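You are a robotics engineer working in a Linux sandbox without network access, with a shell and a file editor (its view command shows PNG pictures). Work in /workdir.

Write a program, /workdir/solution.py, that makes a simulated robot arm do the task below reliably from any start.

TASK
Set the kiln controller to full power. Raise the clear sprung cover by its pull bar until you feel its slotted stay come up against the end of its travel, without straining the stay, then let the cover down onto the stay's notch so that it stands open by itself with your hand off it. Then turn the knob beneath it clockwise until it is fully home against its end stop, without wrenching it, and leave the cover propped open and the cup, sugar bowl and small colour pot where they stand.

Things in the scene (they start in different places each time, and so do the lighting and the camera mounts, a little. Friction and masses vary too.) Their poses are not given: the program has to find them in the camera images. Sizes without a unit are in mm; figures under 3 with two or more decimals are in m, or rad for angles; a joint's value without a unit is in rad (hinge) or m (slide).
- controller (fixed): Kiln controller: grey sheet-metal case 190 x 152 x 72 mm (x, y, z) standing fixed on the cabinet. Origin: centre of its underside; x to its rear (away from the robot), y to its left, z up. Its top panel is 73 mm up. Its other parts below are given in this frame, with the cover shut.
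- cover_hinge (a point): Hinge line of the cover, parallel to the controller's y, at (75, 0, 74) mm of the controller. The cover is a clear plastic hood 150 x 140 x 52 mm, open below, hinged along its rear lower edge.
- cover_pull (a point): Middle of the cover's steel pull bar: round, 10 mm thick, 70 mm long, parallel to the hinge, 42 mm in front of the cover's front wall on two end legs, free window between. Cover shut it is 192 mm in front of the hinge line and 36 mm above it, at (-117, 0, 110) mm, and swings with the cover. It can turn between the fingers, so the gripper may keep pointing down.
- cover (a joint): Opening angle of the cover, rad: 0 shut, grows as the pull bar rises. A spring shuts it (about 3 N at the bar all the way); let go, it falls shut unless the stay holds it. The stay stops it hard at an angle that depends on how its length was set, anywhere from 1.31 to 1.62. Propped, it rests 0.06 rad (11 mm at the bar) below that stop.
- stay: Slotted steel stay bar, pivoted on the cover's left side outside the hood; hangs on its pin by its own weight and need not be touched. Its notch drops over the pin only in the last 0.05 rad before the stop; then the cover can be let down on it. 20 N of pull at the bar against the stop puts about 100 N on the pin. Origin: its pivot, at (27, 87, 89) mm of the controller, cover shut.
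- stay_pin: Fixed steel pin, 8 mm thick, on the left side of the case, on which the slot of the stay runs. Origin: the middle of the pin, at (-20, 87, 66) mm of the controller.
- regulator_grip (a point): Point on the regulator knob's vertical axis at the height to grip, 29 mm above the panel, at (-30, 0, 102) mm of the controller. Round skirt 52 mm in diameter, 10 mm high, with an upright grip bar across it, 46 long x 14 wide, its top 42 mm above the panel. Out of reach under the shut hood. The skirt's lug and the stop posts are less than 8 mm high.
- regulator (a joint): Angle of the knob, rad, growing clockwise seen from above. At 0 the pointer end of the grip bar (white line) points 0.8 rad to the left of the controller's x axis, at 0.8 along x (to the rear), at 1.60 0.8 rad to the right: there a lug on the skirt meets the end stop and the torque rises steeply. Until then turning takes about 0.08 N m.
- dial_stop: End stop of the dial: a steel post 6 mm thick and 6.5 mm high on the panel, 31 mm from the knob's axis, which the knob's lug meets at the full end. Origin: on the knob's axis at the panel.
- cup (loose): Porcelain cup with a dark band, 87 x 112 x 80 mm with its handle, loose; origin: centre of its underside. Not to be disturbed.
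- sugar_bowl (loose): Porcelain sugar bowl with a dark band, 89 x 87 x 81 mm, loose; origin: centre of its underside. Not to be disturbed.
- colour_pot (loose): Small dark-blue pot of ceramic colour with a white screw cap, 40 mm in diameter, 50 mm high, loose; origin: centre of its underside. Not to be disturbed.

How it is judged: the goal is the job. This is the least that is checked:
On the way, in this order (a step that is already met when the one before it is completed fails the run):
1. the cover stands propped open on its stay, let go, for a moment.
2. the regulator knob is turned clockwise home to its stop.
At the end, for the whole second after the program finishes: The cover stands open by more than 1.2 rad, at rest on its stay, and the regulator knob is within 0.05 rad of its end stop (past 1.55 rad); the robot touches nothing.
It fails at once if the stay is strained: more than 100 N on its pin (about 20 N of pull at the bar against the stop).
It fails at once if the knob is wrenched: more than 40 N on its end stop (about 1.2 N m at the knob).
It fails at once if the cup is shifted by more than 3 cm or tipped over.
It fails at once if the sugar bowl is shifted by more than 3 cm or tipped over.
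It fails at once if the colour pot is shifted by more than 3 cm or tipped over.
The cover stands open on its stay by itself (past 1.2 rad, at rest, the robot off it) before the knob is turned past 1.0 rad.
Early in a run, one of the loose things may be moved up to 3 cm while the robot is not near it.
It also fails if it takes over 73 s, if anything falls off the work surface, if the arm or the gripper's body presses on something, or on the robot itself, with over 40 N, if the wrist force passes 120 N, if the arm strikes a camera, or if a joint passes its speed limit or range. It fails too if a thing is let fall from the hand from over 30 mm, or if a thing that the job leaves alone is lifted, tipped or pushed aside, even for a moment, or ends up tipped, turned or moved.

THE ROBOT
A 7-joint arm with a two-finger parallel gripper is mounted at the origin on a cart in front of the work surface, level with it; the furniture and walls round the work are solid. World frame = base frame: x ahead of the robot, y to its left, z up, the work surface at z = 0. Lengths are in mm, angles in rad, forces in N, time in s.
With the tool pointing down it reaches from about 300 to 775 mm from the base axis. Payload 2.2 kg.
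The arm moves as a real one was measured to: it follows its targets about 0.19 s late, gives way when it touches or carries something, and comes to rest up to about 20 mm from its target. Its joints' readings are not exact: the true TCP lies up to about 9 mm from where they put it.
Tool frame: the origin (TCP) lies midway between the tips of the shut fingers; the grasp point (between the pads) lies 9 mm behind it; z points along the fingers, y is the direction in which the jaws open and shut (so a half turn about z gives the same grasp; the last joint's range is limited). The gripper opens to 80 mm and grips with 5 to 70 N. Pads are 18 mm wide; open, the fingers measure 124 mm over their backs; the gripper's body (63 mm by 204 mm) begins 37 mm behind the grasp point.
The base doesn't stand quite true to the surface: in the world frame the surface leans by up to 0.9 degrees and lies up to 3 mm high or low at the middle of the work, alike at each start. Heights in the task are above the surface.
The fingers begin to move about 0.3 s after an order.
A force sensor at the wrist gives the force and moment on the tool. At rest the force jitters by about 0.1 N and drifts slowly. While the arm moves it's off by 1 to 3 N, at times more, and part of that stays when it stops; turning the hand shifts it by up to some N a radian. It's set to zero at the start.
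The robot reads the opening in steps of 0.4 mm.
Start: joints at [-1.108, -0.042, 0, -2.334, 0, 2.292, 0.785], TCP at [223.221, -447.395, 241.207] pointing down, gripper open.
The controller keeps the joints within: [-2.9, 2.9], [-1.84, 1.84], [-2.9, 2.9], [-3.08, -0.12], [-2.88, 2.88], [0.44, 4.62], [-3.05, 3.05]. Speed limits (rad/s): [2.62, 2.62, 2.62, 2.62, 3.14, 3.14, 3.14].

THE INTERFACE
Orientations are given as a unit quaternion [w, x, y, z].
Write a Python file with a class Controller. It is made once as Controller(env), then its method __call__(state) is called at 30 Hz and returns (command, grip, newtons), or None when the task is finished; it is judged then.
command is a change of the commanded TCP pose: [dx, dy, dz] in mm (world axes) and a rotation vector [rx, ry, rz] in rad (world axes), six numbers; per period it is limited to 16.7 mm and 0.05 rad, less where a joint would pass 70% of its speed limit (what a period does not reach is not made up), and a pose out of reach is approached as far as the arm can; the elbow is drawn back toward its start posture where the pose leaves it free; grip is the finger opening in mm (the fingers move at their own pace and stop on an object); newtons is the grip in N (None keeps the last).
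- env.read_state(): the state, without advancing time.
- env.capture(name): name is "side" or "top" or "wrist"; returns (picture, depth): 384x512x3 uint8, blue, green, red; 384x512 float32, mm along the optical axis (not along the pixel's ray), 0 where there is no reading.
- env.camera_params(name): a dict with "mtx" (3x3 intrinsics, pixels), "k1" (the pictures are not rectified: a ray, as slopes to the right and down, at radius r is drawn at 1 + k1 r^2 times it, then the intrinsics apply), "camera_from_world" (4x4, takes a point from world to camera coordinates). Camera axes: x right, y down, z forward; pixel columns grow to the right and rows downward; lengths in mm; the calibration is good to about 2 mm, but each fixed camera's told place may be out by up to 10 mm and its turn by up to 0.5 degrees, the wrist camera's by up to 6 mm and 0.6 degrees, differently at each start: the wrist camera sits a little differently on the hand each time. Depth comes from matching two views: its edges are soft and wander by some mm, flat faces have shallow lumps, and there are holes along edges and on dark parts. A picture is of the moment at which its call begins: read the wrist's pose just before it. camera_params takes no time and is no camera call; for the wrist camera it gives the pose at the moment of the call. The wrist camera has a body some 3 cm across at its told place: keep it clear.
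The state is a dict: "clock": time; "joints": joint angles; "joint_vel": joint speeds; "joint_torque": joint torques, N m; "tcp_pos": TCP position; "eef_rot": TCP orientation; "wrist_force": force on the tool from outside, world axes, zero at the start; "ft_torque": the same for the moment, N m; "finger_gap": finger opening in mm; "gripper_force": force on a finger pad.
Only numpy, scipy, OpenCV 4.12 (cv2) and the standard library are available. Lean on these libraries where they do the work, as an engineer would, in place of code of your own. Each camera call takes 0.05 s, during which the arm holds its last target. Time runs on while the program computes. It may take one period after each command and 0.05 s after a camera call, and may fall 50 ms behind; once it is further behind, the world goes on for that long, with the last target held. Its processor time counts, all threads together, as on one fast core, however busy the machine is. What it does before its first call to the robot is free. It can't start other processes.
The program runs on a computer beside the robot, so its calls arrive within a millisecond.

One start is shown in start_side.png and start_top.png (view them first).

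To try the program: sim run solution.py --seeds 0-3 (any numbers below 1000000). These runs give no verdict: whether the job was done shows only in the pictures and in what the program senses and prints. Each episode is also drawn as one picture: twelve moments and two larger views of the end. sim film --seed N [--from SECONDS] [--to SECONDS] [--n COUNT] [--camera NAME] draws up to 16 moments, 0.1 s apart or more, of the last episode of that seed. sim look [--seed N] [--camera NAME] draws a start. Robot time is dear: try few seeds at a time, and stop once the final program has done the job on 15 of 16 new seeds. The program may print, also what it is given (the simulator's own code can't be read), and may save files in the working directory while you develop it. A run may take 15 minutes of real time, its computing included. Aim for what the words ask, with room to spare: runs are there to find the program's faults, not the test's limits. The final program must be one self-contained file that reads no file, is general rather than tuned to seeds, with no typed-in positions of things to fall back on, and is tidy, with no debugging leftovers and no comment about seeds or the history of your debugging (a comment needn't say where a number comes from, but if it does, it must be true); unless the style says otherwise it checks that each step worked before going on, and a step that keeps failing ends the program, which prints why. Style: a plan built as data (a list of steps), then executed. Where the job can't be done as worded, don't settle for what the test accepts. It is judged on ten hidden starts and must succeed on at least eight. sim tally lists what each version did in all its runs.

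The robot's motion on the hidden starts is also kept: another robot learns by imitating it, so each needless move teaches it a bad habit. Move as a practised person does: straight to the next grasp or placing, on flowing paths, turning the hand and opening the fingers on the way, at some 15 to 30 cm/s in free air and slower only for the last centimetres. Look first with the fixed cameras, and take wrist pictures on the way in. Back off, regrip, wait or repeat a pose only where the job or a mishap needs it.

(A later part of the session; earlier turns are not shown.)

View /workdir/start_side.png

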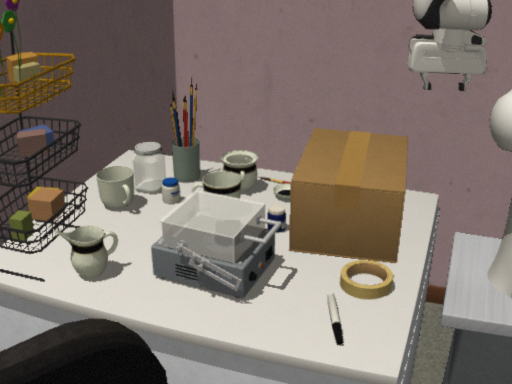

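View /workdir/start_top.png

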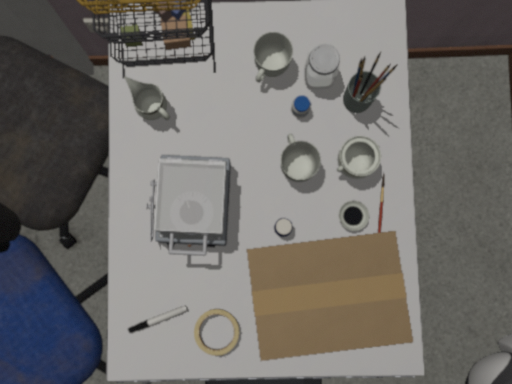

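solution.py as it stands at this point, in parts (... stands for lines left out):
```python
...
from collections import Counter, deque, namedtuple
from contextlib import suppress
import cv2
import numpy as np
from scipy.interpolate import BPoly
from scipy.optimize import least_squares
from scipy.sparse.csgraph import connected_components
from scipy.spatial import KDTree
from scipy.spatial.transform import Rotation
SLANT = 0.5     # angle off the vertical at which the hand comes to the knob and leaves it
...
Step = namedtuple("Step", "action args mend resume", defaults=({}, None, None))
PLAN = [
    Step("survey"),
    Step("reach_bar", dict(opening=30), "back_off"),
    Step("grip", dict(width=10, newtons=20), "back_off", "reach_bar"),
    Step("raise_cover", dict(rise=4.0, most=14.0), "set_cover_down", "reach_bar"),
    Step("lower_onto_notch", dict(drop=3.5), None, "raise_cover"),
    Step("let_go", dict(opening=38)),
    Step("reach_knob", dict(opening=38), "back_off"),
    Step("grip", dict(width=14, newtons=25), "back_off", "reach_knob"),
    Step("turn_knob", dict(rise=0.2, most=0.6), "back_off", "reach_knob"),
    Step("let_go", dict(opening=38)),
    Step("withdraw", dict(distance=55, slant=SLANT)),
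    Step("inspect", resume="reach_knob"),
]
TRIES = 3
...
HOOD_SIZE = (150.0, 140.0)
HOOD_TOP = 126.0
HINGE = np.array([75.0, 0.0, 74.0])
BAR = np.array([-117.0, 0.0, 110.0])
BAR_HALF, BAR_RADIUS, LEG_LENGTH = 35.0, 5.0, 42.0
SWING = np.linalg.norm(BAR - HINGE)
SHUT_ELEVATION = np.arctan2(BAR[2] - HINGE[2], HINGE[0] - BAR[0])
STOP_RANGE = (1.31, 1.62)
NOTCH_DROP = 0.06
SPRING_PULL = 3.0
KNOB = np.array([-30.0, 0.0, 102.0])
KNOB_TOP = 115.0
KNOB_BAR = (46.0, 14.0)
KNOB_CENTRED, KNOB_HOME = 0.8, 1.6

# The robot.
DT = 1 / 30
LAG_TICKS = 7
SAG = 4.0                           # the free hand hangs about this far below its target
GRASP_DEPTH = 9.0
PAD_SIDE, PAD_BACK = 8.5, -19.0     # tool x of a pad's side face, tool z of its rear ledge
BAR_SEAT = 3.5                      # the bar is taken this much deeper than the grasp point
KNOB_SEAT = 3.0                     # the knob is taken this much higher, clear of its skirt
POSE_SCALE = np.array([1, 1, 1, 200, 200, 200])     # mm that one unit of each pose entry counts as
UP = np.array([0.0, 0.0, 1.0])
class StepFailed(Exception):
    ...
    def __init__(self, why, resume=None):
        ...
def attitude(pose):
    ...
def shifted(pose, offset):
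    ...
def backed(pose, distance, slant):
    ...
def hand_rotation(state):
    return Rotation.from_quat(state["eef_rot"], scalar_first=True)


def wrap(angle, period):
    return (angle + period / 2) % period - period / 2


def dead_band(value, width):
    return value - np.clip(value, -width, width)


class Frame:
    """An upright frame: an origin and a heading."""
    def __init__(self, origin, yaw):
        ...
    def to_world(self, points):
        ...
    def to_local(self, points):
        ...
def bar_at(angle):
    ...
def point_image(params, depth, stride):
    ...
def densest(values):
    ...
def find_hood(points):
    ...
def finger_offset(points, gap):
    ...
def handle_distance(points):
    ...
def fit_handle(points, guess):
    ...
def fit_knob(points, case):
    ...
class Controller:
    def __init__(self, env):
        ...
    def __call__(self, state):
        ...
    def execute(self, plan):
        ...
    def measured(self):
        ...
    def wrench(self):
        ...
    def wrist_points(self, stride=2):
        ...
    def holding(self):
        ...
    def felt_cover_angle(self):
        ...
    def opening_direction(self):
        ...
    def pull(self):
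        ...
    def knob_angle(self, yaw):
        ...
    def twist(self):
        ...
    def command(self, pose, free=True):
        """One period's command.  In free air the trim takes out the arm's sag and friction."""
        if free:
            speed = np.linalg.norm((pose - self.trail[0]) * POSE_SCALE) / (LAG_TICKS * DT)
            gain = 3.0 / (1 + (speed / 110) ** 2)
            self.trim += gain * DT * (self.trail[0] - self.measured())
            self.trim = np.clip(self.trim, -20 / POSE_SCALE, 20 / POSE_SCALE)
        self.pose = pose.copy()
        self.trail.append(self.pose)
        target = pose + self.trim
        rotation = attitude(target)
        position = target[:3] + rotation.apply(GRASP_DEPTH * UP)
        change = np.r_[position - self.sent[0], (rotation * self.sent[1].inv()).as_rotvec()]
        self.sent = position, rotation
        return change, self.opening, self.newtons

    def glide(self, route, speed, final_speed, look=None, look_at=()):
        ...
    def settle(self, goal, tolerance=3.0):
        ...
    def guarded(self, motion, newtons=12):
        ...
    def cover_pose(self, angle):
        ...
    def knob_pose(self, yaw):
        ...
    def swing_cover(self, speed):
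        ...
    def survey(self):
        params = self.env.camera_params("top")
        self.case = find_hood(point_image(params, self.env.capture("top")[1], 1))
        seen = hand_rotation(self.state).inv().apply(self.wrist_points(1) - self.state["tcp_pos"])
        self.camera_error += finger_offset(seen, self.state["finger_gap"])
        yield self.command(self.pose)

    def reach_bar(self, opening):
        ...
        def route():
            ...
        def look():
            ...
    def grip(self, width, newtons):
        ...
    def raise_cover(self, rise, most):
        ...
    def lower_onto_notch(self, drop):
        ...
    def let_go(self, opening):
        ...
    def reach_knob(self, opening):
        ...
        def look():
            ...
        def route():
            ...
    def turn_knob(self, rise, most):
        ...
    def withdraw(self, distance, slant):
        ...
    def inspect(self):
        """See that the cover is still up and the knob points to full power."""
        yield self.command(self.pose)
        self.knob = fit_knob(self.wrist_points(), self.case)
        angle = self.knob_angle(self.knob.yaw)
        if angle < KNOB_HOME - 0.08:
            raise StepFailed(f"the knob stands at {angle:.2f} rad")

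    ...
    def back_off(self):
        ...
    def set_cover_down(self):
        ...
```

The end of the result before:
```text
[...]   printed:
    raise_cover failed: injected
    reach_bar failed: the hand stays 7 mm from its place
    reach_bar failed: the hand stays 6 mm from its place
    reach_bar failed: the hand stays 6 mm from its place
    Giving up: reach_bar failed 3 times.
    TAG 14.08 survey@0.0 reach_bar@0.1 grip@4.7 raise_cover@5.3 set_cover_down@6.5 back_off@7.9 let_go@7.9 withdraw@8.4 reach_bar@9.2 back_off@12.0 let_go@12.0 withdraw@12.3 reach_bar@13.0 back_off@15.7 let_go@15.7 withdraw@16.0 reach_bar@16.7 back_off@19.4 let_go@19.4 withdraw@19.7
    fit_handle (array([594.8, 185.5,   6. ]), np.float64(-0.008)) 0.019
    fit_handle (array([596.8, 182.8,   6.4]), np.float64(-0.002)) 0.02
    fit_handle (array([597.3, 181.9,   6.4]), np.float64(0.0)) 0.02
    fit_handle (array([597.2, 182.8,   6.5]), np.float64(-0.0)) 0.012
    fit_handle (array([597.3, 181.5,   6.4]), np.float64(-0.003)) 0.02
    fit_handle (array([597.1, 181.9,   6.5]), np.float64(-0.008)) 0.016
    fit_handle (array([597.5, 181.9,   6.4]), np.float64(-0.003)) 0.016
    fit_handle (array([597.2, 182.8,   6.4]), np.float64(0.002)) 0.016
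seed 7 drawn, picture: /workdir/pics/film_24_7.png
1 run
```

```bash
cd /workdir; python3 - <<'E'
s=open('solution.py').read()
def rep(a,b):
    global s
    assert s.count(a)==1,a
    s=s.replace(a,b)
rep('''        change = np.r_[position - self.sent[0], (rotation * self.sent[1].inv()).as_rotvec()]
        self.sent = position, rotation
        return change, self.opening, self.newtons
''','''        shift = limited(position - self.sent[0], MAX_SHIFT)
        turn = limited((rotation * self.sent[1].inv()).as_rotvec(), MAX_TURN)
        self.sent = self.sent[0] + shift, Rotation.from_rotvec(turn) * self.sent[1]
        return np.r_[shift, turn], self.opening, self.newtons
''')
rep('''def dead_band(''','''def limited(vector, length):
    return vector * length / max(np.linalg.norm(vector), length)


def dead_band(''')
rep('''LAG_TICKS = 7
''','''MAX_SHIFT, MAX_TURN = 14.0, 0.045   # per period, within what the arm accepts
LAG_TICKS = 7                       # periods by which the arm trails its target
''')
rep('''        yield self.command(self.pose)
        self.knob = fit_knob''','''        yield self.command(self.pose)
        self.knob = fit_knob''')
open('solution.py','w').write(s)
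E
cat solution.py hook.py f2.py > dev2.py; sim run dev2.py --seeds 7 | grep -v -e find_ -e finger_ -e fit_; cat solution.py; awk 'length>105' solution.py
```

```text
seed 7: ran (24.0 s)
  peaks (forces smoothed over 0.04 s; joint_speed as a share of its limit): {'wrist_N': 10.64, 'joint_speed': 0.35}
  printed:
    raise_cover failed: injected
    The cover stands on its stay and the knob is home.
    TAG 14.08 survey@0.0 reach_bar@0.1 grip@4.7 raise_cover@5.3 set_cover_down@6.5 back_off@7.9 let_go@7.9 withdraw@8.4 reach_bar@9.2 grip@10.5 raise_cover@11.1 lower_onto_notch@14.3 let_go@15.1 reach_knob@15.6 grip@18.7 turn_knob@19.3 let_go@21.5 withdraw@22.0 inspect@22.6
seed 7 drawn, picture: /workdir/pics/film_25_7.png
1 run
"""Prop the kiln controller's cover open on its stay, then turn the knob to full power.

Lengths are in mm, angles in rad, forces in N, moments in N m.  A hand pose is the vector
(x, y, z, yaw, tilt, roll) of the grasp point: yaw is the heading of the tool's x axis, tilt
swings the fingers from straight down toward that heading, and roll turns about that axis.
"""
from collections import Counter, deque, namedtuple
from contextlib import suppress

import cv2
import numpy as np
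from scipy.interpolate import BPoly
from scipy.optimize import least_squares
from scipy.sparse.csgraph import connected_components
from scipy.spatial import KDTree
from scipy.spatial.transform import Rotation

SLANT = 0.5     # angle off the vertical at which the hand comes to the knob and leaves it

# The plan.  When a step fails, `mend` is run and the plan resumes at the step `resume`.
Step = namedtuple("Step", "action args mend resume", defaults=({}, None, None))
PLAN = [
    Step("survey"),
    Step("reach_bar", dict(opening=30), "back_off"),
    Step("grip", dict(width=10, newtons=20), "back_off", "reach_bar"),
    Step("raise_cover", dict(rise=4.0, most=14.0), "set_cover_down", "reach_bar"),
    Step("lower_onto_notch", dict(drop=3.5), None, "raise_cover"),
    Step("let_go", dict(opening=38)),
    Step("reach_knob", dict(opening=38), "back_off"),
    Step("grip", dict(width=14, newtons=25), "back_off", "reach_knob"),
    Step("turn_knob", dict(rise=0.2, most=0.6), "back_off", "reach_knob"),
    Step("let_go", dict(opening=38)),
    Step("withdraw", dict(distance=55, slant=SLANT)),
    Step("inspect", resume="reach_knob"),
]
TRIES = 3

# The kiln controller, in its own frame.
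HOOD_SIZE = (150.0, 140.0)
HOOD_TOP = 126.0
HINGE = np.array([75.0, 0.0, 74.0])
BAR = np.array([-117.0, 0.0, 110.0])
BAR_HALF, BAR_RADIUS, LEG_LENGTH = 35.0, 5.0, 42.0
SWING = np.linalg.norm(BAR - HINGE)
SHUT_ELEVATION = np.arctan2(BAR[2] - HINGE[2], HINGE[0] - BAR[0])
STOP_RANGE = (1.31, 1.62)
NOTCH_DROP = 0.06
SPRING_PULL = 3.0
KNOB = np.array([-30.0, 0.0, 102.0])
KNOB_TOP = 115.0
KNOB_BAR = (46.0, 14.0)
KNOB_CENTRED, KNOB_HOME = 0.8, 1.6

# The robot.
DT = 1 / 30
MAX_SHIFT, MAX_TURN = 14.0, 0.045   # per period, within what the arm accepts
LAG_TICKS = 7                       # periods by which the arm trails its target
SAG = 4.0                           # the free hand hangs about this far below its target
GRASP_DEPTH = 9.0
PAD_SIDE, PAD_BACK = 8.5, -19.0     # tool x of a pad's side face, tool z of its rear ledge
BAR_SEAT = 3.5                      # the bar is taken this much deeper than the grasp point
KNOB_SEAT = 3.0                     # the knob is taken this much higher, clear of its skirt
POSE_SCALE = np.array([1, 1, 1, 200, 200, 200])     # mm that one unit of each pose entry counts as
UP = np.array([0.0, 0.0, 1.0])


class StepFailed(Exception):
    """A step's check did not pass; `resume` overrides where the plan goes on."""

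    def __init__(self, why, resume=None):
        super().__init__(why)
        self.resume = resume


def attitude(pose):
    yaw, tilt, roll = pose[3:]
    return Rotation.from_euler("ZYX", [yaw, -tilt, roll + np.pi])


def shifted(pose, offset):
    return pose + np.r_[offset, 0, 0, 0]


def backed(pose, distance, slant):
    """The pose drawn up and back, in the plane between the pads, `slant` off the vertical."""
    return shifted(pose, Rotation.from_euler("ZY", [pose[3], -slant]).apply(distance * UP))


def hand_rotation(state):
    return Rotation.from_quat(state["eef_rot"], scalar_first=True)


def wrap(angle, period):
    return (angle + period / 2) % period - period / 2


def limited(vector, length):
    return vector * length / max(np.linalg.norm(vector), length)


def dead_band(value, width):
    return value - np.clip(value, -width, width)


class Frame:
    """An upright frame: an origin and a heading."""

    def __init__(self, origin, yaw):
        self.origin, self.yaw = np.asarray(origin, float), yaw
        self.axes = Rotation.from_euler("z", yaw).as_matrix()

    def to_world(self, points):
        return points @ self.axes.T + self.origin

    def to_local(self, points):
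        return (points - self.origin) @ self.axes


def bar_at(angle):
    """Middle of the pull bar in the controller's frame, for an opening angle."""
    elevation = angle + SHUT_ELEVATION
    return HINGE + SWING * np.array([-np.cos(elevation), 0.0, np.sin(elevation)])


# ---------------------------------------------------------------- perception

def point_image(params, depth, stride):
    """World point of every stride-th pixel, NaN where there is no reading."""
    rows, cols = np.mgrid[:depth.shape[0]:stride, :depth.shape[1]:stride]
    pixels = np.dstack([cols, rows]).reshape(-1, 1, 2).astype(np.float32)
    rays = cv2.undistortPoints(pixels, params["mtx"], np.array([params["k1"], 0, 0, 0]))
    z = depth[::stride, ::stride].reshape(-1, 1)
    points = np.c_[rays[:, 0], np.ones(len(z))] * np.where(z > 0, z, np.nan)
    pose = np.linalg.inv(params["camera_from_world"])
    return (points @ pose[:3, :3].T + pose[:3, 3]).reshape(*rows.shape, 3)


def densest(values):
    """Value about which most of the values gather."""
    if len(values) < 15:
        raise StepFailed("too few depth readings")
    counts, edges = np.histogram(values, np.arange(values.min() - 2, values.max() + 2, 0.5))
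    peak = edges[np.convolve(counts, [1, 2, 3, 2, 1], "same").argmax()] + 0.25
    return np.median(values[np.abs(values - peak) < 1.5])


def find_hood(points):
    """Rough frame of the controller, from the shut hood's top in an overhead point image."""
    low = points[np.abs(points[..., 2]) < 25][::5]
    design = np.c_[low[:, :2], np.ones(len(low))]
    plane = np.array([0.0, 0.0, np.median(low[:, 2])])
    for tolerance in (15, 8, 5):
        near = np.abs(design @ plane - low[:, 2]) < tolerance
        plane = np.linalg.lstsq(design[near], low[near, 2], rcond=None)[0]
    level = np.abs(points[..., 2] - points[..., :2] @ plane[:2] - plane[2] - HOOD_TOP) < 12
    mask = cv2.morphologyEx(level.astype(np.uint8), cv2.MORPH_CLOSE, np.ones((3, 3)))
    mask = cv2.morphologyEx(mask, cv2.MORPH_OPEN, np.ones((5, 5)))
    count, labels, stats, _ = cv2.connectedComponentsWithStats(mask)
    found = []
    for label in range(1, count):
        if stats[label, cv2.CC_STAT_AREA] > 500:
            patch = points[(labels == label) & level][:, :2].astype(np.float32)
            centre, size, degrees = cv2.minAreaRect(patch)
            misfit = np.abs(np.sort(size) - np.sort(HOOD_SIZE)).max()
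            found.append((misfit, centre, wrap(np.radians(degrees), np.pi / 2)))
    if not found or min(found)[0] > 30:
        raise StepFailed("the hood is not seen from above")
    _, centre, yaw = min(found)
    return Frame([*centre, 0.0], yaw)


def finger_offset(points, gap):
    """How far from their true place the wrist camera puts the open pads (tool frame)."""
    points = points[(np.abs(points[:, 0]) < 17) & (np.abs(points[:, 2] + 11) < 16)]
    tips = points[points[:, 2] > -13]
    y = np.mean([densest(tips[np.abs(tips[:, 1] - side * gap / 2) < 8, 1]) for side in (1, -1)])
    pads = points[np.abs(np.abs(points[:, 1] - y) - gap / 2 - 4.5) < 2.5]
    x = densest(pads[pads[:, 2] > -13, 0])
    z = densest(pads[np.abs(pads[:, 0] - x + 9) < 6, 2])
    return np.array([x - PAD_SIDE, y, z - PAD_BACK])


def handle_distance(points):
    """Distance of points (controller frame) from the surface of the shut pull bar and legs."""
    x, y, z = (points - BAR).T
    y = np.abs(y) - BAR_HALF
    bar = np.hypot(x, np.maximum(y, 0))
    leg = np.hypot(y, x - np.clip(x, 0, LEG_LENGTH))
    return np.hypot(np.minimum(bar, leg), z) - BAR_RADIUS


def fit_handle(points, guess):
    """Frame of the controller, from a close view of the shut hood and its pull bar."""
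    local = guess.to_local(points)
    top = local[(np.abs(local[:, 0] + 30) < 25) & (np.abs(local[:, 1]) < 45)
                & (np.abs(local[:, 2] - HOOD_TOP) < 20)]
    rise = densest(top[:, 2]) - HOOD_TOP
    local = local - rise * UP
    local = local[(np.abs(local - BAR - [0, 0, 3]) < [40, 65, 5]).all(axis=1)]
    if len(local) < 60:
        raise StepFailed("the pull bar is not seen")
    front = np.percentile(local[:, 0], 10)
    local = local[local[:, 0] < front + 0.7 * LEG_LENGTH]
    middle = np.mean(np.percentile(local[:, 1], [3, 97]))
    fit = least_squares(lambda v: handle_distance(Frame(v[:3], v[3]).to_local(local) + BAR),
                        [front, middle, BAR[2], 0.0], x_scale=[1, 1, 1, 0.03],
                        loss="soft_l1", f_scale=0.7, max_nfev=15)
    if np.median(np.abs(fit.fun)) > 1.5 or abs(fit.x[3]) > 0.2:
        raise StepFailed("what is seen does not fit the pull bar")
    bar = guess.to_world(np.array([fit.x[0], fit.x[1], BAR[2] + rise]))
    return Frame(Frame(bar, guess.yaw + fit.x[3]).to_world(-BAR), guess.yaw + fit.x[3])


def fit_knob(points, case):
    """Frame at the knob's gripping point, headed along its grip bar."""
    local = case.to_local(points)
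    local = local[np.hypot(*(local - KNOB)[:, :2].T) < 38]
    if np.sum(np.abs(local[:, 2] - HOOD_TOP) < 5) > 0.7 * len(local):
        raise StepFailed("the cover is shut", resume="reach_bar")
    local = local[np.abs(local[:, 2] - KNOB_TOP) < 9]
    height = densest(local[:, 2])
    top = local[np.abs(local[:, 2] - height) < 2.5, :2]
    tree = KDTree(top)
    _, cluster = connected_components(tree.sparse_distance_matrix(tree, 4.0, output_type="coo_matrix"))
    top = top[cluster == np.bincount(cluster).argmax()]
    centre, size, degrees = cv2.minAreaRect(top.astype(np.float32))
    if np.abs(np.sort(size) - np.sort(KNOB_BAR)).max() > 7:
        raise StepFailed("what is seen does not fit the knob")
    heading = wrap(np.radians(degrees) + (np.pi / 2 if size[0] < size[1] else 0), np.pi)
    return Frame(case.to_world(np.array([*centre, height - KNOB_TOP + KNOB[2]])), case.yaw + heading)


# ---------------------------------------------------------------- control

class Controller:
    def __init__(self, env):
        self.env = env
        self.state = env.read_state()
        self.sent = self.state["tcp_pos"].copy(), hand_rotation(self.state)
        self.pose = self.measured()
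        self.trail = deque([self.pose] * LAG_TICKS, maxlen=LAG_TICKS)
        self.trim = np.zeros(6)
        self.opening, self.newtons = 80.0, None
        self.camera_error = np.zeros(3)
        self.tare = np.zeros(6)
        self.case = self.knob = None
        self.cover_target = self.stop_angle = 0.0
        self.commands = self.execute(PLAN)

    def __call__(self, state):
        self.state = state
        return next(self.commands, None)

    def execute(self, plan):
        names = [step.action for step in plan]
        failures, index = Counter(), 0
        while index < len(plan):
            step = plan[index]
            try:
                yield from getattr(self, step.action)(**step.args)
                index += 1
            except StepFailed as failure:
                failures[index] += 1
                print(f"{step.action} failed: {failure}")
                try:
                    if step.mend:
                        yield from getattr(self, step.mend)()
                except StepFailed as worse:
                    print(f"Giving up: {step.mend} failed: {worse}")
                    return
                if failures[index] == TRIES:
                    print(f"Giving up: {step.action} failed {TRIES} times.")
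                    return
                resume = failure.resume or step.resume
                index = names.index(resume) if resume else index
        print("The cover stands on its stay and the knob is home.")

    # -- sensing

    def measured(self):
        rotation = hand_rotation(self.state)
        yaw, pitch, roll = rotation.as_euler("ZYX")
        position = self.state["tcp_pos"] - rotation.apply(GRASP_DEPTH * UP)
        return np.r_[position, yaw, -pitch, wrap(roll + np.pi, 2 * np.pi)]

    def wrench(self):
        """Force and moment on the tool since the last grip began."""
        return np.r_[self.state["wrist_force"], self.state["ft_torque"]] - self.tare

    def wrist_points(self, stride=2):
        """What the wrist camera sees, in the world, corrected for its mounting error."""
        rotation = hand_rotation(self.env.read_state())
        params = self.env.camera_params("wrist")
        points = point_image(params, self.env.capture("wrist")[1], stride).reshape(-1, 3)
        return points[np.isfinite(points[:, 0])] - rotation.apply(self.camera_error)

    def holding(self):
        return 6 < self.state["finger_gap"] < 22

    def felt_cover_angle(self):
        x, _, z = self.case.to_local(self.measured()[:3] + BAR_SEAT * UP) - HINGE
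        return np.arctan2(z, -x) - SHUT_ELEVATION

    def opening_direction(self):
        elevation = self.felt_cover_angle() + SHUT_ELEVATION
        return self.case.axes @ [np.sin(elevation), 0.0, np.cos(elevation)]

    def pull(self):
        """Force with which the hand draws the cover open."""
        return -self.wrench()[:3] @ self.opening_direction()

    def knob_angle(self, yaw):
        return KNOB_CENTRED + self.case.yaw - yaw

    def twist(self):
        """Moment turning the knob clockwise, read about the tool's axis where forces add none."""
        axis = hand_rotation(self.state).apply(UP)
        return self.wrench()[3:] @ axis / axis[2]

    # -- motion

    def command(self, pose, free=True):
        """One period's command.  In free air the trim takes out the arm's sag and friction."""
        if free:
            speed = np.linalg.norm((pose - self.trail[0]) * POSE_SCALE) / (LAG_TICKS * DT)
            gain = 3.0 / (1 + (speed / 110) ** 2)
            self.trim += gain * DT * (self.trail[0] - self.measured())
            self.trim = np.clip(self.trim, -20 / POSE_SCALE, 20 / POSE_SCALE)
        self.pose = pose.copy()
        self.trail.append(self.pose)
        target = pose + self.trim
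        rotation = attitude(target)
        position = target[:3] + rotation.apply(GRASP_DEPTH * UP)
        shift = limited(position - self.sent[0], MAX_SHIFT)
        turn = limited((rotation * self.sent[1].inv()).as_rotvec(), MAX_TURN)
        self.sent = self.sent[0] + shift, Rotation.from_rotvec(turn) * self.sent[1]
        return np.r_[shift, turn], self.opening, self.newtons

    def glide(self, route, speed, final_speed, look=None, look_at=()):
        """Follow the Bezier curve from here through the control poses that route() gives.

        look() is called at each distance from the end in look_at, and must work at least once.
        The change it makes to the route is blended in.
        """
        acceleration = 600.0
        controls, look_at, seen = np.array([self.pose, *route()]), sorted(look_at), False
        grid = np.linspace(0, 1, 200)
        u = v = 0.0
        while u < 1:
            if look_at and np.linalg.norm(self.measured()[:3] - controls[-1, :3]) < look_at[-1]:
                look_at.pop()
                try:
                    look()
                    seen = True
                except StepFailed as failure:
                    if failure.resume or not (seen or look_at):
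                        raise
            controls[1:] += 0.2 * (np.array(route()) - controls[1:])
            curve = BPoly(controls[:, None], [0, 1])
            steps = np.linalg.norm(np.diff(curve(grid), axis=0) * POSE_SCALE, axis=1)
            length = np.r_[0, np.cumsum(steps)]
            done = np.interp(u, grid, length)
            left = length[-1] - done
            v = min(speed, v + acceleration * DT,
                    np.sqrt(final_speed ** 2 + 0.5 * acceleration * max(left - 25, 0)),
                    np.sqrt(acceleration * left) + 5)
            u = np.interp(done + v * DT, length, grid)
            yield self.command(curve(u))

    def settle(self, goal, tolerance=3.0):
        """Close the last millimetres to a pose."""
        for _ in range(45):
            error = np.linalg.norm(self.measured()[:3] - goal[:3])
            if error < tolerance:
                return
            yield self.command(self.pose + 0.3 * (goal - self.pose))
        if error > 2 * tolerance:
            raise StepFailed(f"the hand stays {error:.0f} mm from its place")

    def guarded(self, motion, newtons=12):
        """Run a motion, and break it off at a sudden force."""
        forces = deque(maxlen=20)
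        for command in motion:
            yield command
            forces.append(self.state["wrist_force"])
            if np.linalg.norm(forces[-1] - forces[0]) > newtons:
                raise StepFailed("the hand met something on its way")

    def cover_pose(self, angle):
        position = self.case.to_world(bar_at(angle)) - BAR_SEAT * UP
        return np.r_[position, self.case.yaw + np.pi / 2, 0.0, 0.0]

    def knob_pose(self, yaw):
        """Hold on the knob at a heading.

        The lower the cover stands, the more the hand leans away from it and the nearer to the
        tail it takes the grip bar, so that its body and camera stay clear.  A greater lean
        would bring the tool in line with the forearm.
        """
        tilt, tailward = (np.interp(self.stop_angle, STOP_RANGE, span) for span in ([0.32, 0.05], [11, 3]))
        position = Frame(self.knob.origin, yaw).to_world(np.array([-tailward, 0.0, KNOB_SEAT]))
        return np.r_[position, yaw, tilt, 0.0]

    def swing_cover(self, speed):
        """Carry the bar along its arc for one period, yielding to level forces across the arc.

        The height is held: the turning bar would roll out of fingers that yielded upward too.
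        """
        across = self.wrench()[:3] + self.pull() * self.opening_direction()
        self.trim[:2] += 5.0 * DT * dead_band(across[:2], 1.5)
        self.cover_target += speed * DT / SWING
        return self.command(self.cover_pose(self.cover_target), free=False)

    # -- steps

    def survey(self):
        params = self.env.camera_params("top")
        self.case = find_hood(point_image(params, self.env.capture("top")[1], 1))
        seen = hand_rotation(self.state).inv().apply(self.wrist_points(1) - self.state["tcp_pos"])
        self.camera_error += finger_offset(seen, self.state["finger_gap"])
        yield self.command(self.pose)

    def reach_bar(self, opening):
        self.opening, self.cover_target = opening, 0.0
        height = max(self.pose[2] - self.cover_pose(0)[2], 40)

        def route():
            return [shifted(self.cover_pose(0), share * height * UP) for share in (1, 0.8, 0)]

        def look():
            self.case = fit_handle(self.wrist_points(), self.case)

        yield from self.guarded(self.glide(route, 300, 60, look, (130, 70)))
        yield from self.guarded(self.settle(self.cover_pose(0)))

    def grip(self, width, newtons):
        self.tare += self.wrench()
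        self.opening, self.newtons = 0.0, newtons
        for tick in range(45):
            self.trim[:2] *= 0.85 if tick < 4 else 1.0      # stop pushing against joint friction
            yield self.command(self.pose, free=tick < 9)
            gap = self.state["finger_gap"]
            if self.state["gripper_force"] > 0.6 * newtons and abs(gap - width) < 3:
                return
        raise StepFailed(f"the fingers stopped at {gap:.0f} mm, not {width} mm")

    def raise_cover(self, rise, most):
        """Swing the cover up, slowly where the stop may be, until the pull rises."""
        pulls, speed = deque(maxlen=24), 0.0
        while self.felt_cover_angle() < STOP_RANGE[1] + 0.1:
            ahead = max(STOP_RANGE[0] - 0.02 - self.cover_target, 0) * SWING
            speed = min(170, speed + 400 * DT, np.sqrt(35 ** 2 + 400 * ahead))
            yield self.swing_cover(speed)
            if not self.holding():
                raise StepFailed("the bar slipped from the fingers")
            pulls.append(self.pull())
            in_range = self.felt_cover_angle() > STOP_RANGE[0] - 0.06
            if in_range and pulls[-1] > max(np.median(pulls), SPRING_PULL / 2) + rise:
                self.stop_angle = self.felt_cover_angle()
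                return
            if pulls[-1] > most:
                raise StepFailed("the cover is hard to raise")
        raise StepFailed("no end of the stay's travel was felt")

    def lower_onto_notch(self, drop):
        """Let the cover down until the pull drops because the notch carries it."""
        while self.cover_target > self.stop_angle - 0.02:
            yield self.swing_cover(-150)
        free_pulls = []
        while (descent := self.stop_angle - self.felt_cover_angle()) < 2.2 * NOTCH_DROP:
            if 0.4 * NOTCH_DROP < descent < NOTCH_DROP:
                free_pulls.append(self.pull())
            elif free_pulls and np.median(free_pulls) - self.pull() > drop:
                return
            if self.pull() < -8 or not self.holding():
                break
            yield self.swing_cover(-30)
        raise StepFailed("the notch did not take the cover where it should")

    def let_go(self, opening):
        """Take the strain out of the arm while the fingers open."""
        self.opening, here = opening, self.measured()
        for tick in range(45):
            self.trim += 0.4 * (np.r_[SAG * UP, 0, 0, 0] - self.trim)
            yield self.command(self.pose + 0.4 * (here - self.pose), free=False)
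            if tick >= LAG_TICKS and self.state["finger_gap"] > opening - 10:
                return
        raise StepFailed("the fingers do not open")

    def reach_knob(self, opening):
        """Lift off the bar, and curve down in front of the cover to the knob."""
        self.opening, start = opening, self.pose
        at_bar = self.case.to_local(start[:3])[0] > 0

        def look():
            self.knob = fit_knob(self.wrist_points(), self.case)

        def route():
            goal = self.knob_pose(self.knob.yaw)
            if not at_bar:
                return [backed(goal, 50, SLANT), goal]
            in_front = np.r_[self.case.to_world(BAR)[:2], start[2] + 40, goal[3:]]
            return [shifted(start, 70 * UP), in_front, backed(goal, 100, SLANT), goal]

        self.knob = self.knob or Frame(self.case.to_world(KNOB), self.case.yaw)
        with suppress(StepFailed):
            look()
        yield from self.guarded(self.glide(route, 250, 60, look, (140, 75)))
        yield from self.guarded(self.settle(route()[-1]))

    def turn_knob(self, rise, most):
        """Turn about the knob's axis, slowly near the end, until the moment rises."""
        twists, rate, yaw = deque(maxlen=18), 0.0, self.pose[3]
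        while self.knob_angle(self.measured()[3]) < KNOB_HOME + 0.25:
            ahead = max(KNOB_HOME - 0.05 - self.knob_angle(yaw), 0)
            rate = min(0.9, rate + 3 * DT, np.sqrt(0.2 ** 2 + 2.5 * ahead))
            yaw -= rate * DT
            yield self.command(self.knob_pose(yaw), free=False)
            if not self.holding():
                raise StepFailed("the knob slipped from the fingers")
            twists.append(self.twist())
            in_range = self.knob_angle(self.measured()[3]) > KNOB_HOME - 0.12
            if in_range and twists[-1] - np.median(twists) > rise:
                return
            if twists[-1] - min(twists) > most:
                raise StepFailed("the knob is hard to turn")
        raise StepFailed("no end stop was felt")

    def withdraw(self, distance, slant):
        goal = backed(self.pose, distance, slant)
        yield from self.glide(lambda: [goal], 150, 150)

    def inspect(self):
        """See that the cover is still up and the knob points to full power."""
        yield self.command(self.pose)
        self.knob = fit_knob(self.wrist_points(), self.case)
        angle = self.knob_angle(self.knob.yaw)
        if angle < KNOB_HOME - 0.08:
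            raise StepFailed(f"the knob stands at {angle:.2f} rad")

    # -- mending

    def back_off(self):
        yield from self.let_go(36)
        at_knob = self.pose[4] > 0.02
        yield from self.withdraw(75, SLANT if at_knob else 0.0)

    def set_cover_down(self):
        self.cover_target = self.felt_cover_angle()
        while self.holding() and self.cover_target > 0 and self.pull() > -6:
            yield self.swing_cover(-100)
        for _ in range(LAG_TICKS):
            yield self.swing_cover(0)
        yield from self.back_off()
        tilt, tailward = (np.interp(self.stop_angle, STOP_RANGE, span) for span in ([0.32, 0.05], [11, 3]))
```

```bash
cd /workdir; cp solution.py old.py; python3 - <<'E'
s=open('solution.py').read()
def rep(a,b):
    global s
    assert s.count(a)==1,a
    s=s.replace(a,b)
rep('''def find_hood(''','''def largest_cluster(points, link):
    """The largest group of points that hang together by gaps shorter than `link`."""
    tree = KDTree(points)
    _, group = connected_components(tree.sparse_distance_matrix(tree, link, output_type="coo_matrix"))
    return points[group == np.bincount(group).argmax()]


def find_hood(''')
rep('''    top = local[np.abs(local[:, 2] - height) < 2.5, :2]
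    tree = KDTree(top)
    _, cluster = connected_components(tree.sparse_distance_matrix(tree, 4.0, output_type="coo_matrix"))
    top = top[cluster == np.bincount(cluster).argmax()]
''','''    top = largest_cluster(local[np.abs(local[:, 2] - height) < 2.5, :2], 4.0)
''')
rep('''    front = np.percentile''','''    local = largest_cluster(local, 5.0)
    front = np.percentile''')
rep('''        tilt, tailward = (np.interp(self.stop_angle, STOP_RANGE, span) for span in ([0.32, 0.05], [11, 3]))
''','''        tilt = np.interp(self.stop_angle, STOP_RANGE, [0.32, 0.05])
        tailward = np.interp(self.stop_angle, STOP_RANGE, [11.0, 3.0])
''')
rep('"""Force and moment on the tool since the last grip began."""','"""Force and moment on the tool, zeroed as each grip begins."""')
open('solution.py','w').write(s)
E
python3 - <<'E'
import glob,pickle,time,numpy as np,old,solution as S
np.set_printoptions(precision=1,suppress=True)
rng=np.random.default_rng(0);worst=0;bad=0;n_=0;tm=0
for f in glob.glob('d/r*.pkl'):
    log,shots,X=pickle.load(open(f,'rb'));c=S.Frame(*X['case'])
    for n,st,p,im,dep,cur in [s for s in shots if s[5]=='reach_bar'][:2]:
        P=S.point_image(p,dep,2).reshape(-1,3)-S.hand_rotation(st).apply(X['camera_error']);P=P[np.isfinite(P[:,0])]
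        ref=old.fit_handle(P,c)
        for k in range(12):
            g=S.Frame(c.origin+rng.uniform(-1,1,3)*[16,16,7],c.yaw+rng.uniform(-.1,.1));n_+=1
            try:
                t=time.time();r=S.fit_handle(P,g);tm=max(tm,time.time()-t);e=np.linalg.norm(r.to_world(S.BAR)-ref.to_world(S.BAR))+100*abs(r.yaw-ref.yaw);worst=max(worst,e)
                if e>3:print(f,e)
            except S.StepFailed as e: bad+=1;print(f,e)
print(n_,bad,worst,tm)
E
```

```text
d/r14.08.pkl 3.407111427761815
192 0 3.407111427761815 0.027925729751586914
```

```bash
cd /workdir; sim run solution.py --seeds 100-115 | tee final.txt | grep -v drawn; sim tally | tail -3; python3 - <<'E'
import re,cv2,numpy as np
fs=re.findall(r'picture: (\S+)',open('/workdir/final.txt').read());print(len(fs))
ims=[cv2.imread(f) for f in fs]
t=[np.hstack([cv2.resize(i[675:1125,60:540],(384,360)),i[740:1030,690:1110][:,:][...].copy() if 0 else cv2.resize(i[720:1080,700:1100],(400,360))]) for i in ims]
for k in range(2): cv2.imwrite(f'/workdir/d/m{k}.png',np.vstack([np.hstack(t[j:j+2]) for j in range(8*k,8*k+8,2)]))
E
```

View /workdir/d/m0.png

View /workdir/d/m1.png

```text
seed 100: ran (19.33 s)
  peaks (forces smoothed over 0.04 s; joint_speed as a share of its limit): {'wrist_N': 11.21, 'joint_speed': 0.33}
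  printed:
    The cover stands on its stay and the knob is home.
seed 101: ran (18.23 s)
  peaks (forces smoothed over 0.04 s; joint_speed as a share of its limit): {'wrist_N': 10.9, 'joint_speed': 0.37}
  printed:
    The cover stands on its stay and the knob is home.
seed 102: ran (18.87 s)
  peaks (forces smoothed over 0.04 s; joint_speed as a share of its limit): {'wrist_N': 10.62, 'joint_speed': 0.33}
  printed:
    The cover stands on its stay and the knob is home.
seed 103: ran (19.23 s)
  peaks (forces smoothed over 0.04 s; joint_speed as a share of its limit): {'wrist_N': 10.2, 'joint_speed': 0.35}
  printed:
    The cover stands on its stay and the knob is home.
seed 104: ran (18.47 s)
  peaks (forces smoothed over 0.04 s; joint_speed as a share of its limit): {'wrist_N': 11.05, 'joint_speed': 0.34}
  printed:
    The cover stands on its stay and the knob is home.
seed 105: ran (18.7 s)
  peaks (forces smoothed over 0.04 s; joint_speed as a share of its limit): {'wrist_N': 10.52, 'joint_speed': 0.37}
  printed:
    The cover stands on its stay and the knob is home.
seed 106: ran (19.47 s)
  peaks (forces smoothed over 0.04 s; joint_speed as a share of its limit): {'wrist_N': 10.51, 'joint_speed': 0.37}
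  printed:
    The cover stands on its stay and the knob is home.
seed 107: ran (18.57 s)
  peaks (forces smoothed over 0.04 s; joint_speed as a share of its limit): {'wrist_N': 10.57, 'joint_speed': 0.37}
  printed:
    The cover stands on its stay and the knob is home.
seed 108: ran (18.3 s)
  peaks (forces smoothed over 0.04 s; joint_speed as a share of its limit): {'wrist_N': 11.26, 'joint_speed': 0.38}
  printed:
    The cover stands on its stay and the knob is home.
seed 109: ran (18.83 s)
  peaks (forces smoothed over 0.04 s; joint_speed as a share of its limit): {'wrist_N': 11.13, 'joint_speed': 0.35}
  printed:
    The cover stands on its stay and the knob is home.
seed 110: ran (18.1 s)
  peaks (forces smoothed over 0.04 s; joint_speed as a share of its limit): {'wrist_N': 10.69, 'joint_speed': 0.37}
  printed:
    The cover stands on its stay and the knob is home.
seed 111: ran (19.0 s)
  peaks (forces smoothed over 0.04 s; joint_speed as a share of its limit): {'wrist_N': 9.77, 'joint_speed': 0.34}
  printed:
    The cover stands on its stay and the knob is home.
seed 112: ran (18.0 s)
  peaks (forces smoothed over 0.04 s; joint_speed as a share of its limit): {'wrist_N': 11.34, 'joint_speed': 0.38}
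  printed:
    The cover stands on its stay and the knob is home.
seed 113: ran (18.37 s)
  peaks (forces smoothed over 0.04 s; joint_speed as a share of its limit): {'wrist_N': 10.52, 'joint_speed': 0.37}
  printed:
    The cover stands on its stay and the knob is home.
seed 114: ran (18.63 s)
  peaks (forces smoothed over 0.04 s; joint_speed as a share of its limit): {'wrist_N': 10.9, 'joint_speed': 0.34}
  printed:
    The cover stands on its stay and the knob is home.
seed 115: ran (17.9 s)
  peaks (forces smoothed over 0.04 s; joint_speed as a share of its limit): {'wrist_N': 11.59, 'joint_speed': 0.41}
  printed:
    The cover stands on its stay and the knob is home.
16 run
version 8, dev2.py: 1 runs, on seeds 7; peak wrist force 16 N, highest fall 0 mm, largest shift of a thing to be left alone 0 mm
version 9, dev2.py: 1 runs, on seeds 7; peak wrist force 11 N, highest fall 0 mm, largest shift of a thing to be left alone 0 mm
version 10, solution.py as it stands: 16 runs, on seeds 100-115; peak wrist force 12 N, highest fall 0 mm, largest shift of a thing to be left alone 0 mm
16
```

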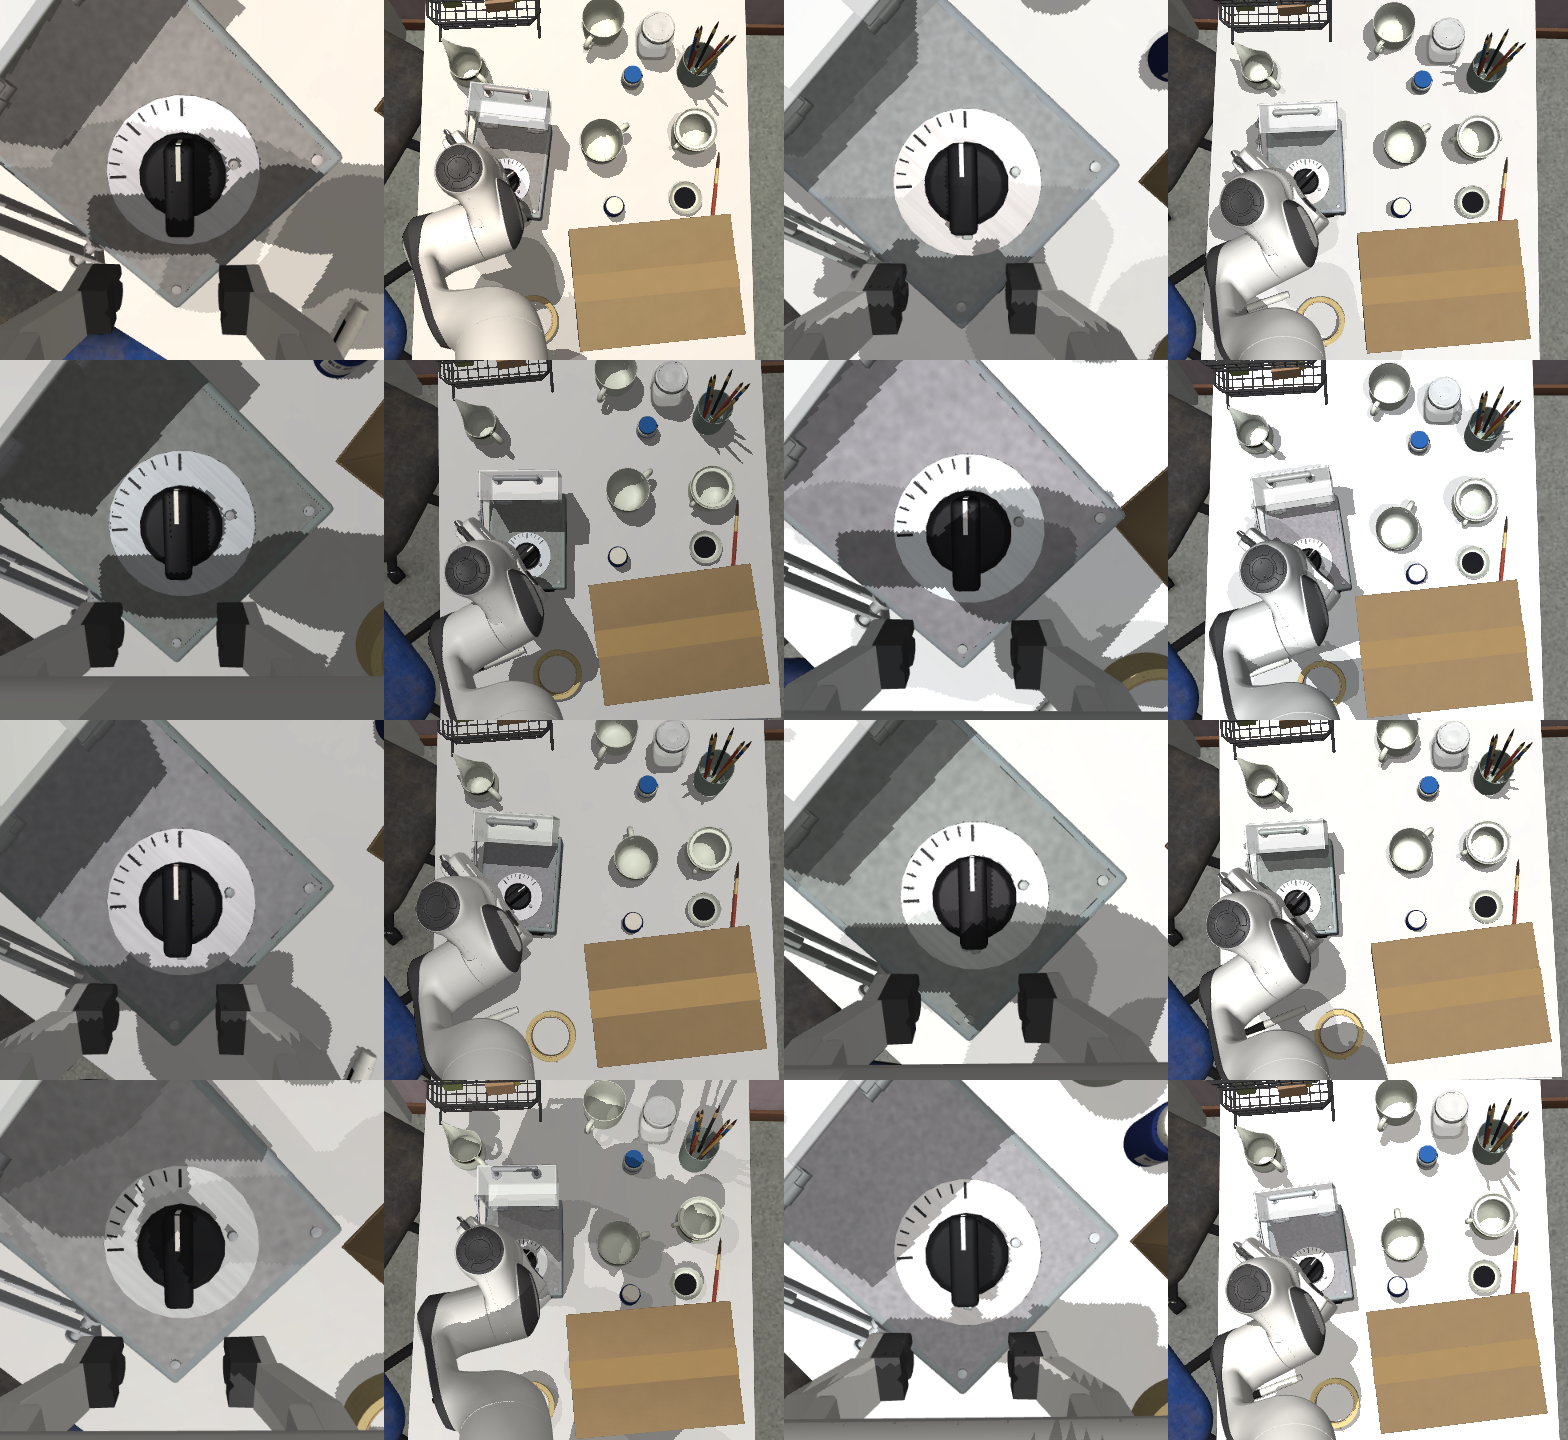

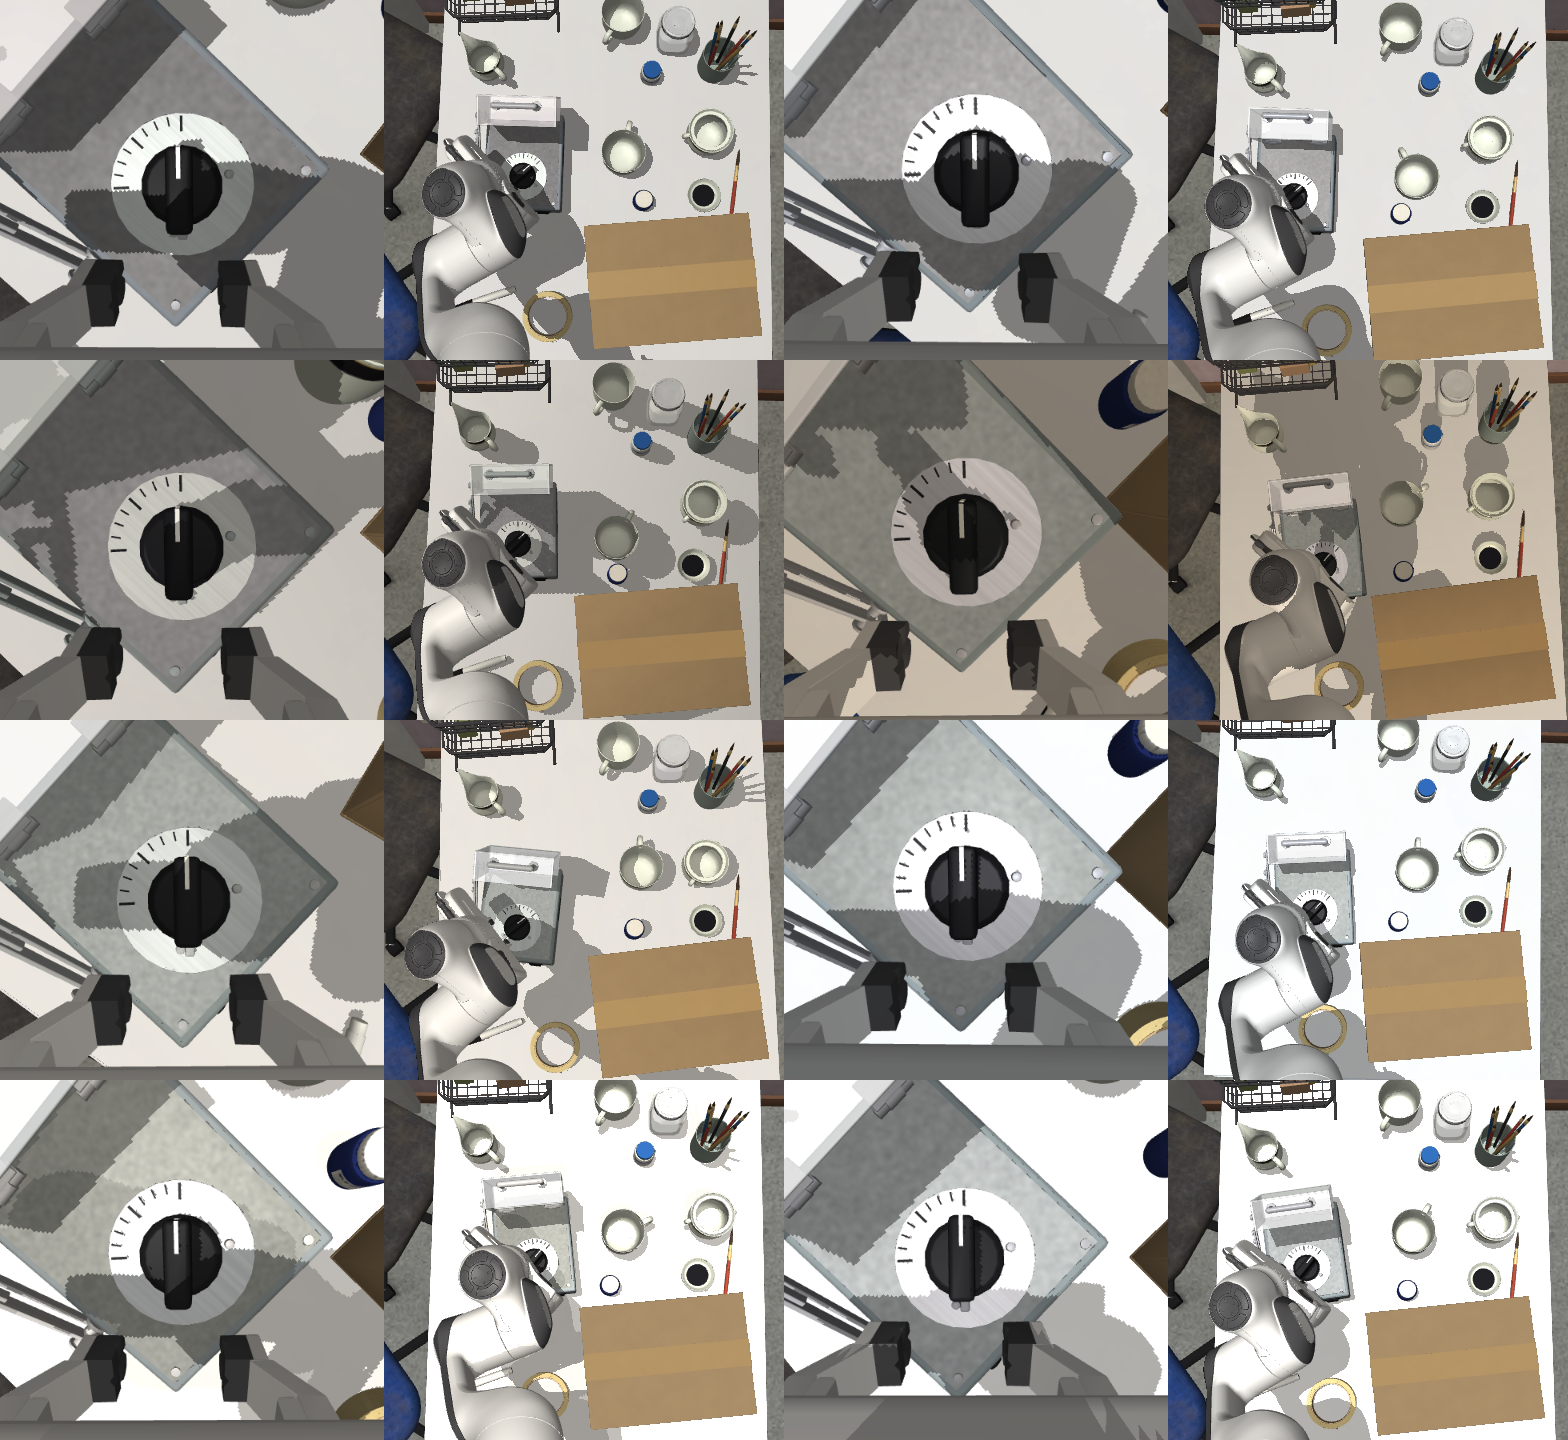

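```bash
cd /workdir; mkdir -p scratch; for f in *.py final.txt d; do [ $f != solution.py ] && mv $f scratch/; done; rm -rf __pycache__; ls; grep -niE "seed|debug|open\(|pickle" solution.py; sim tally | tail -1
```

```text
pics
scratch
solution.py
start_side.png
start_top.png
version 10, solution.py as it stands: 16 runs, on seeds 100-115; peak wrist force 12 N, highest fall 0 mm, largest shift of a thing to be left alone 0 mm
```

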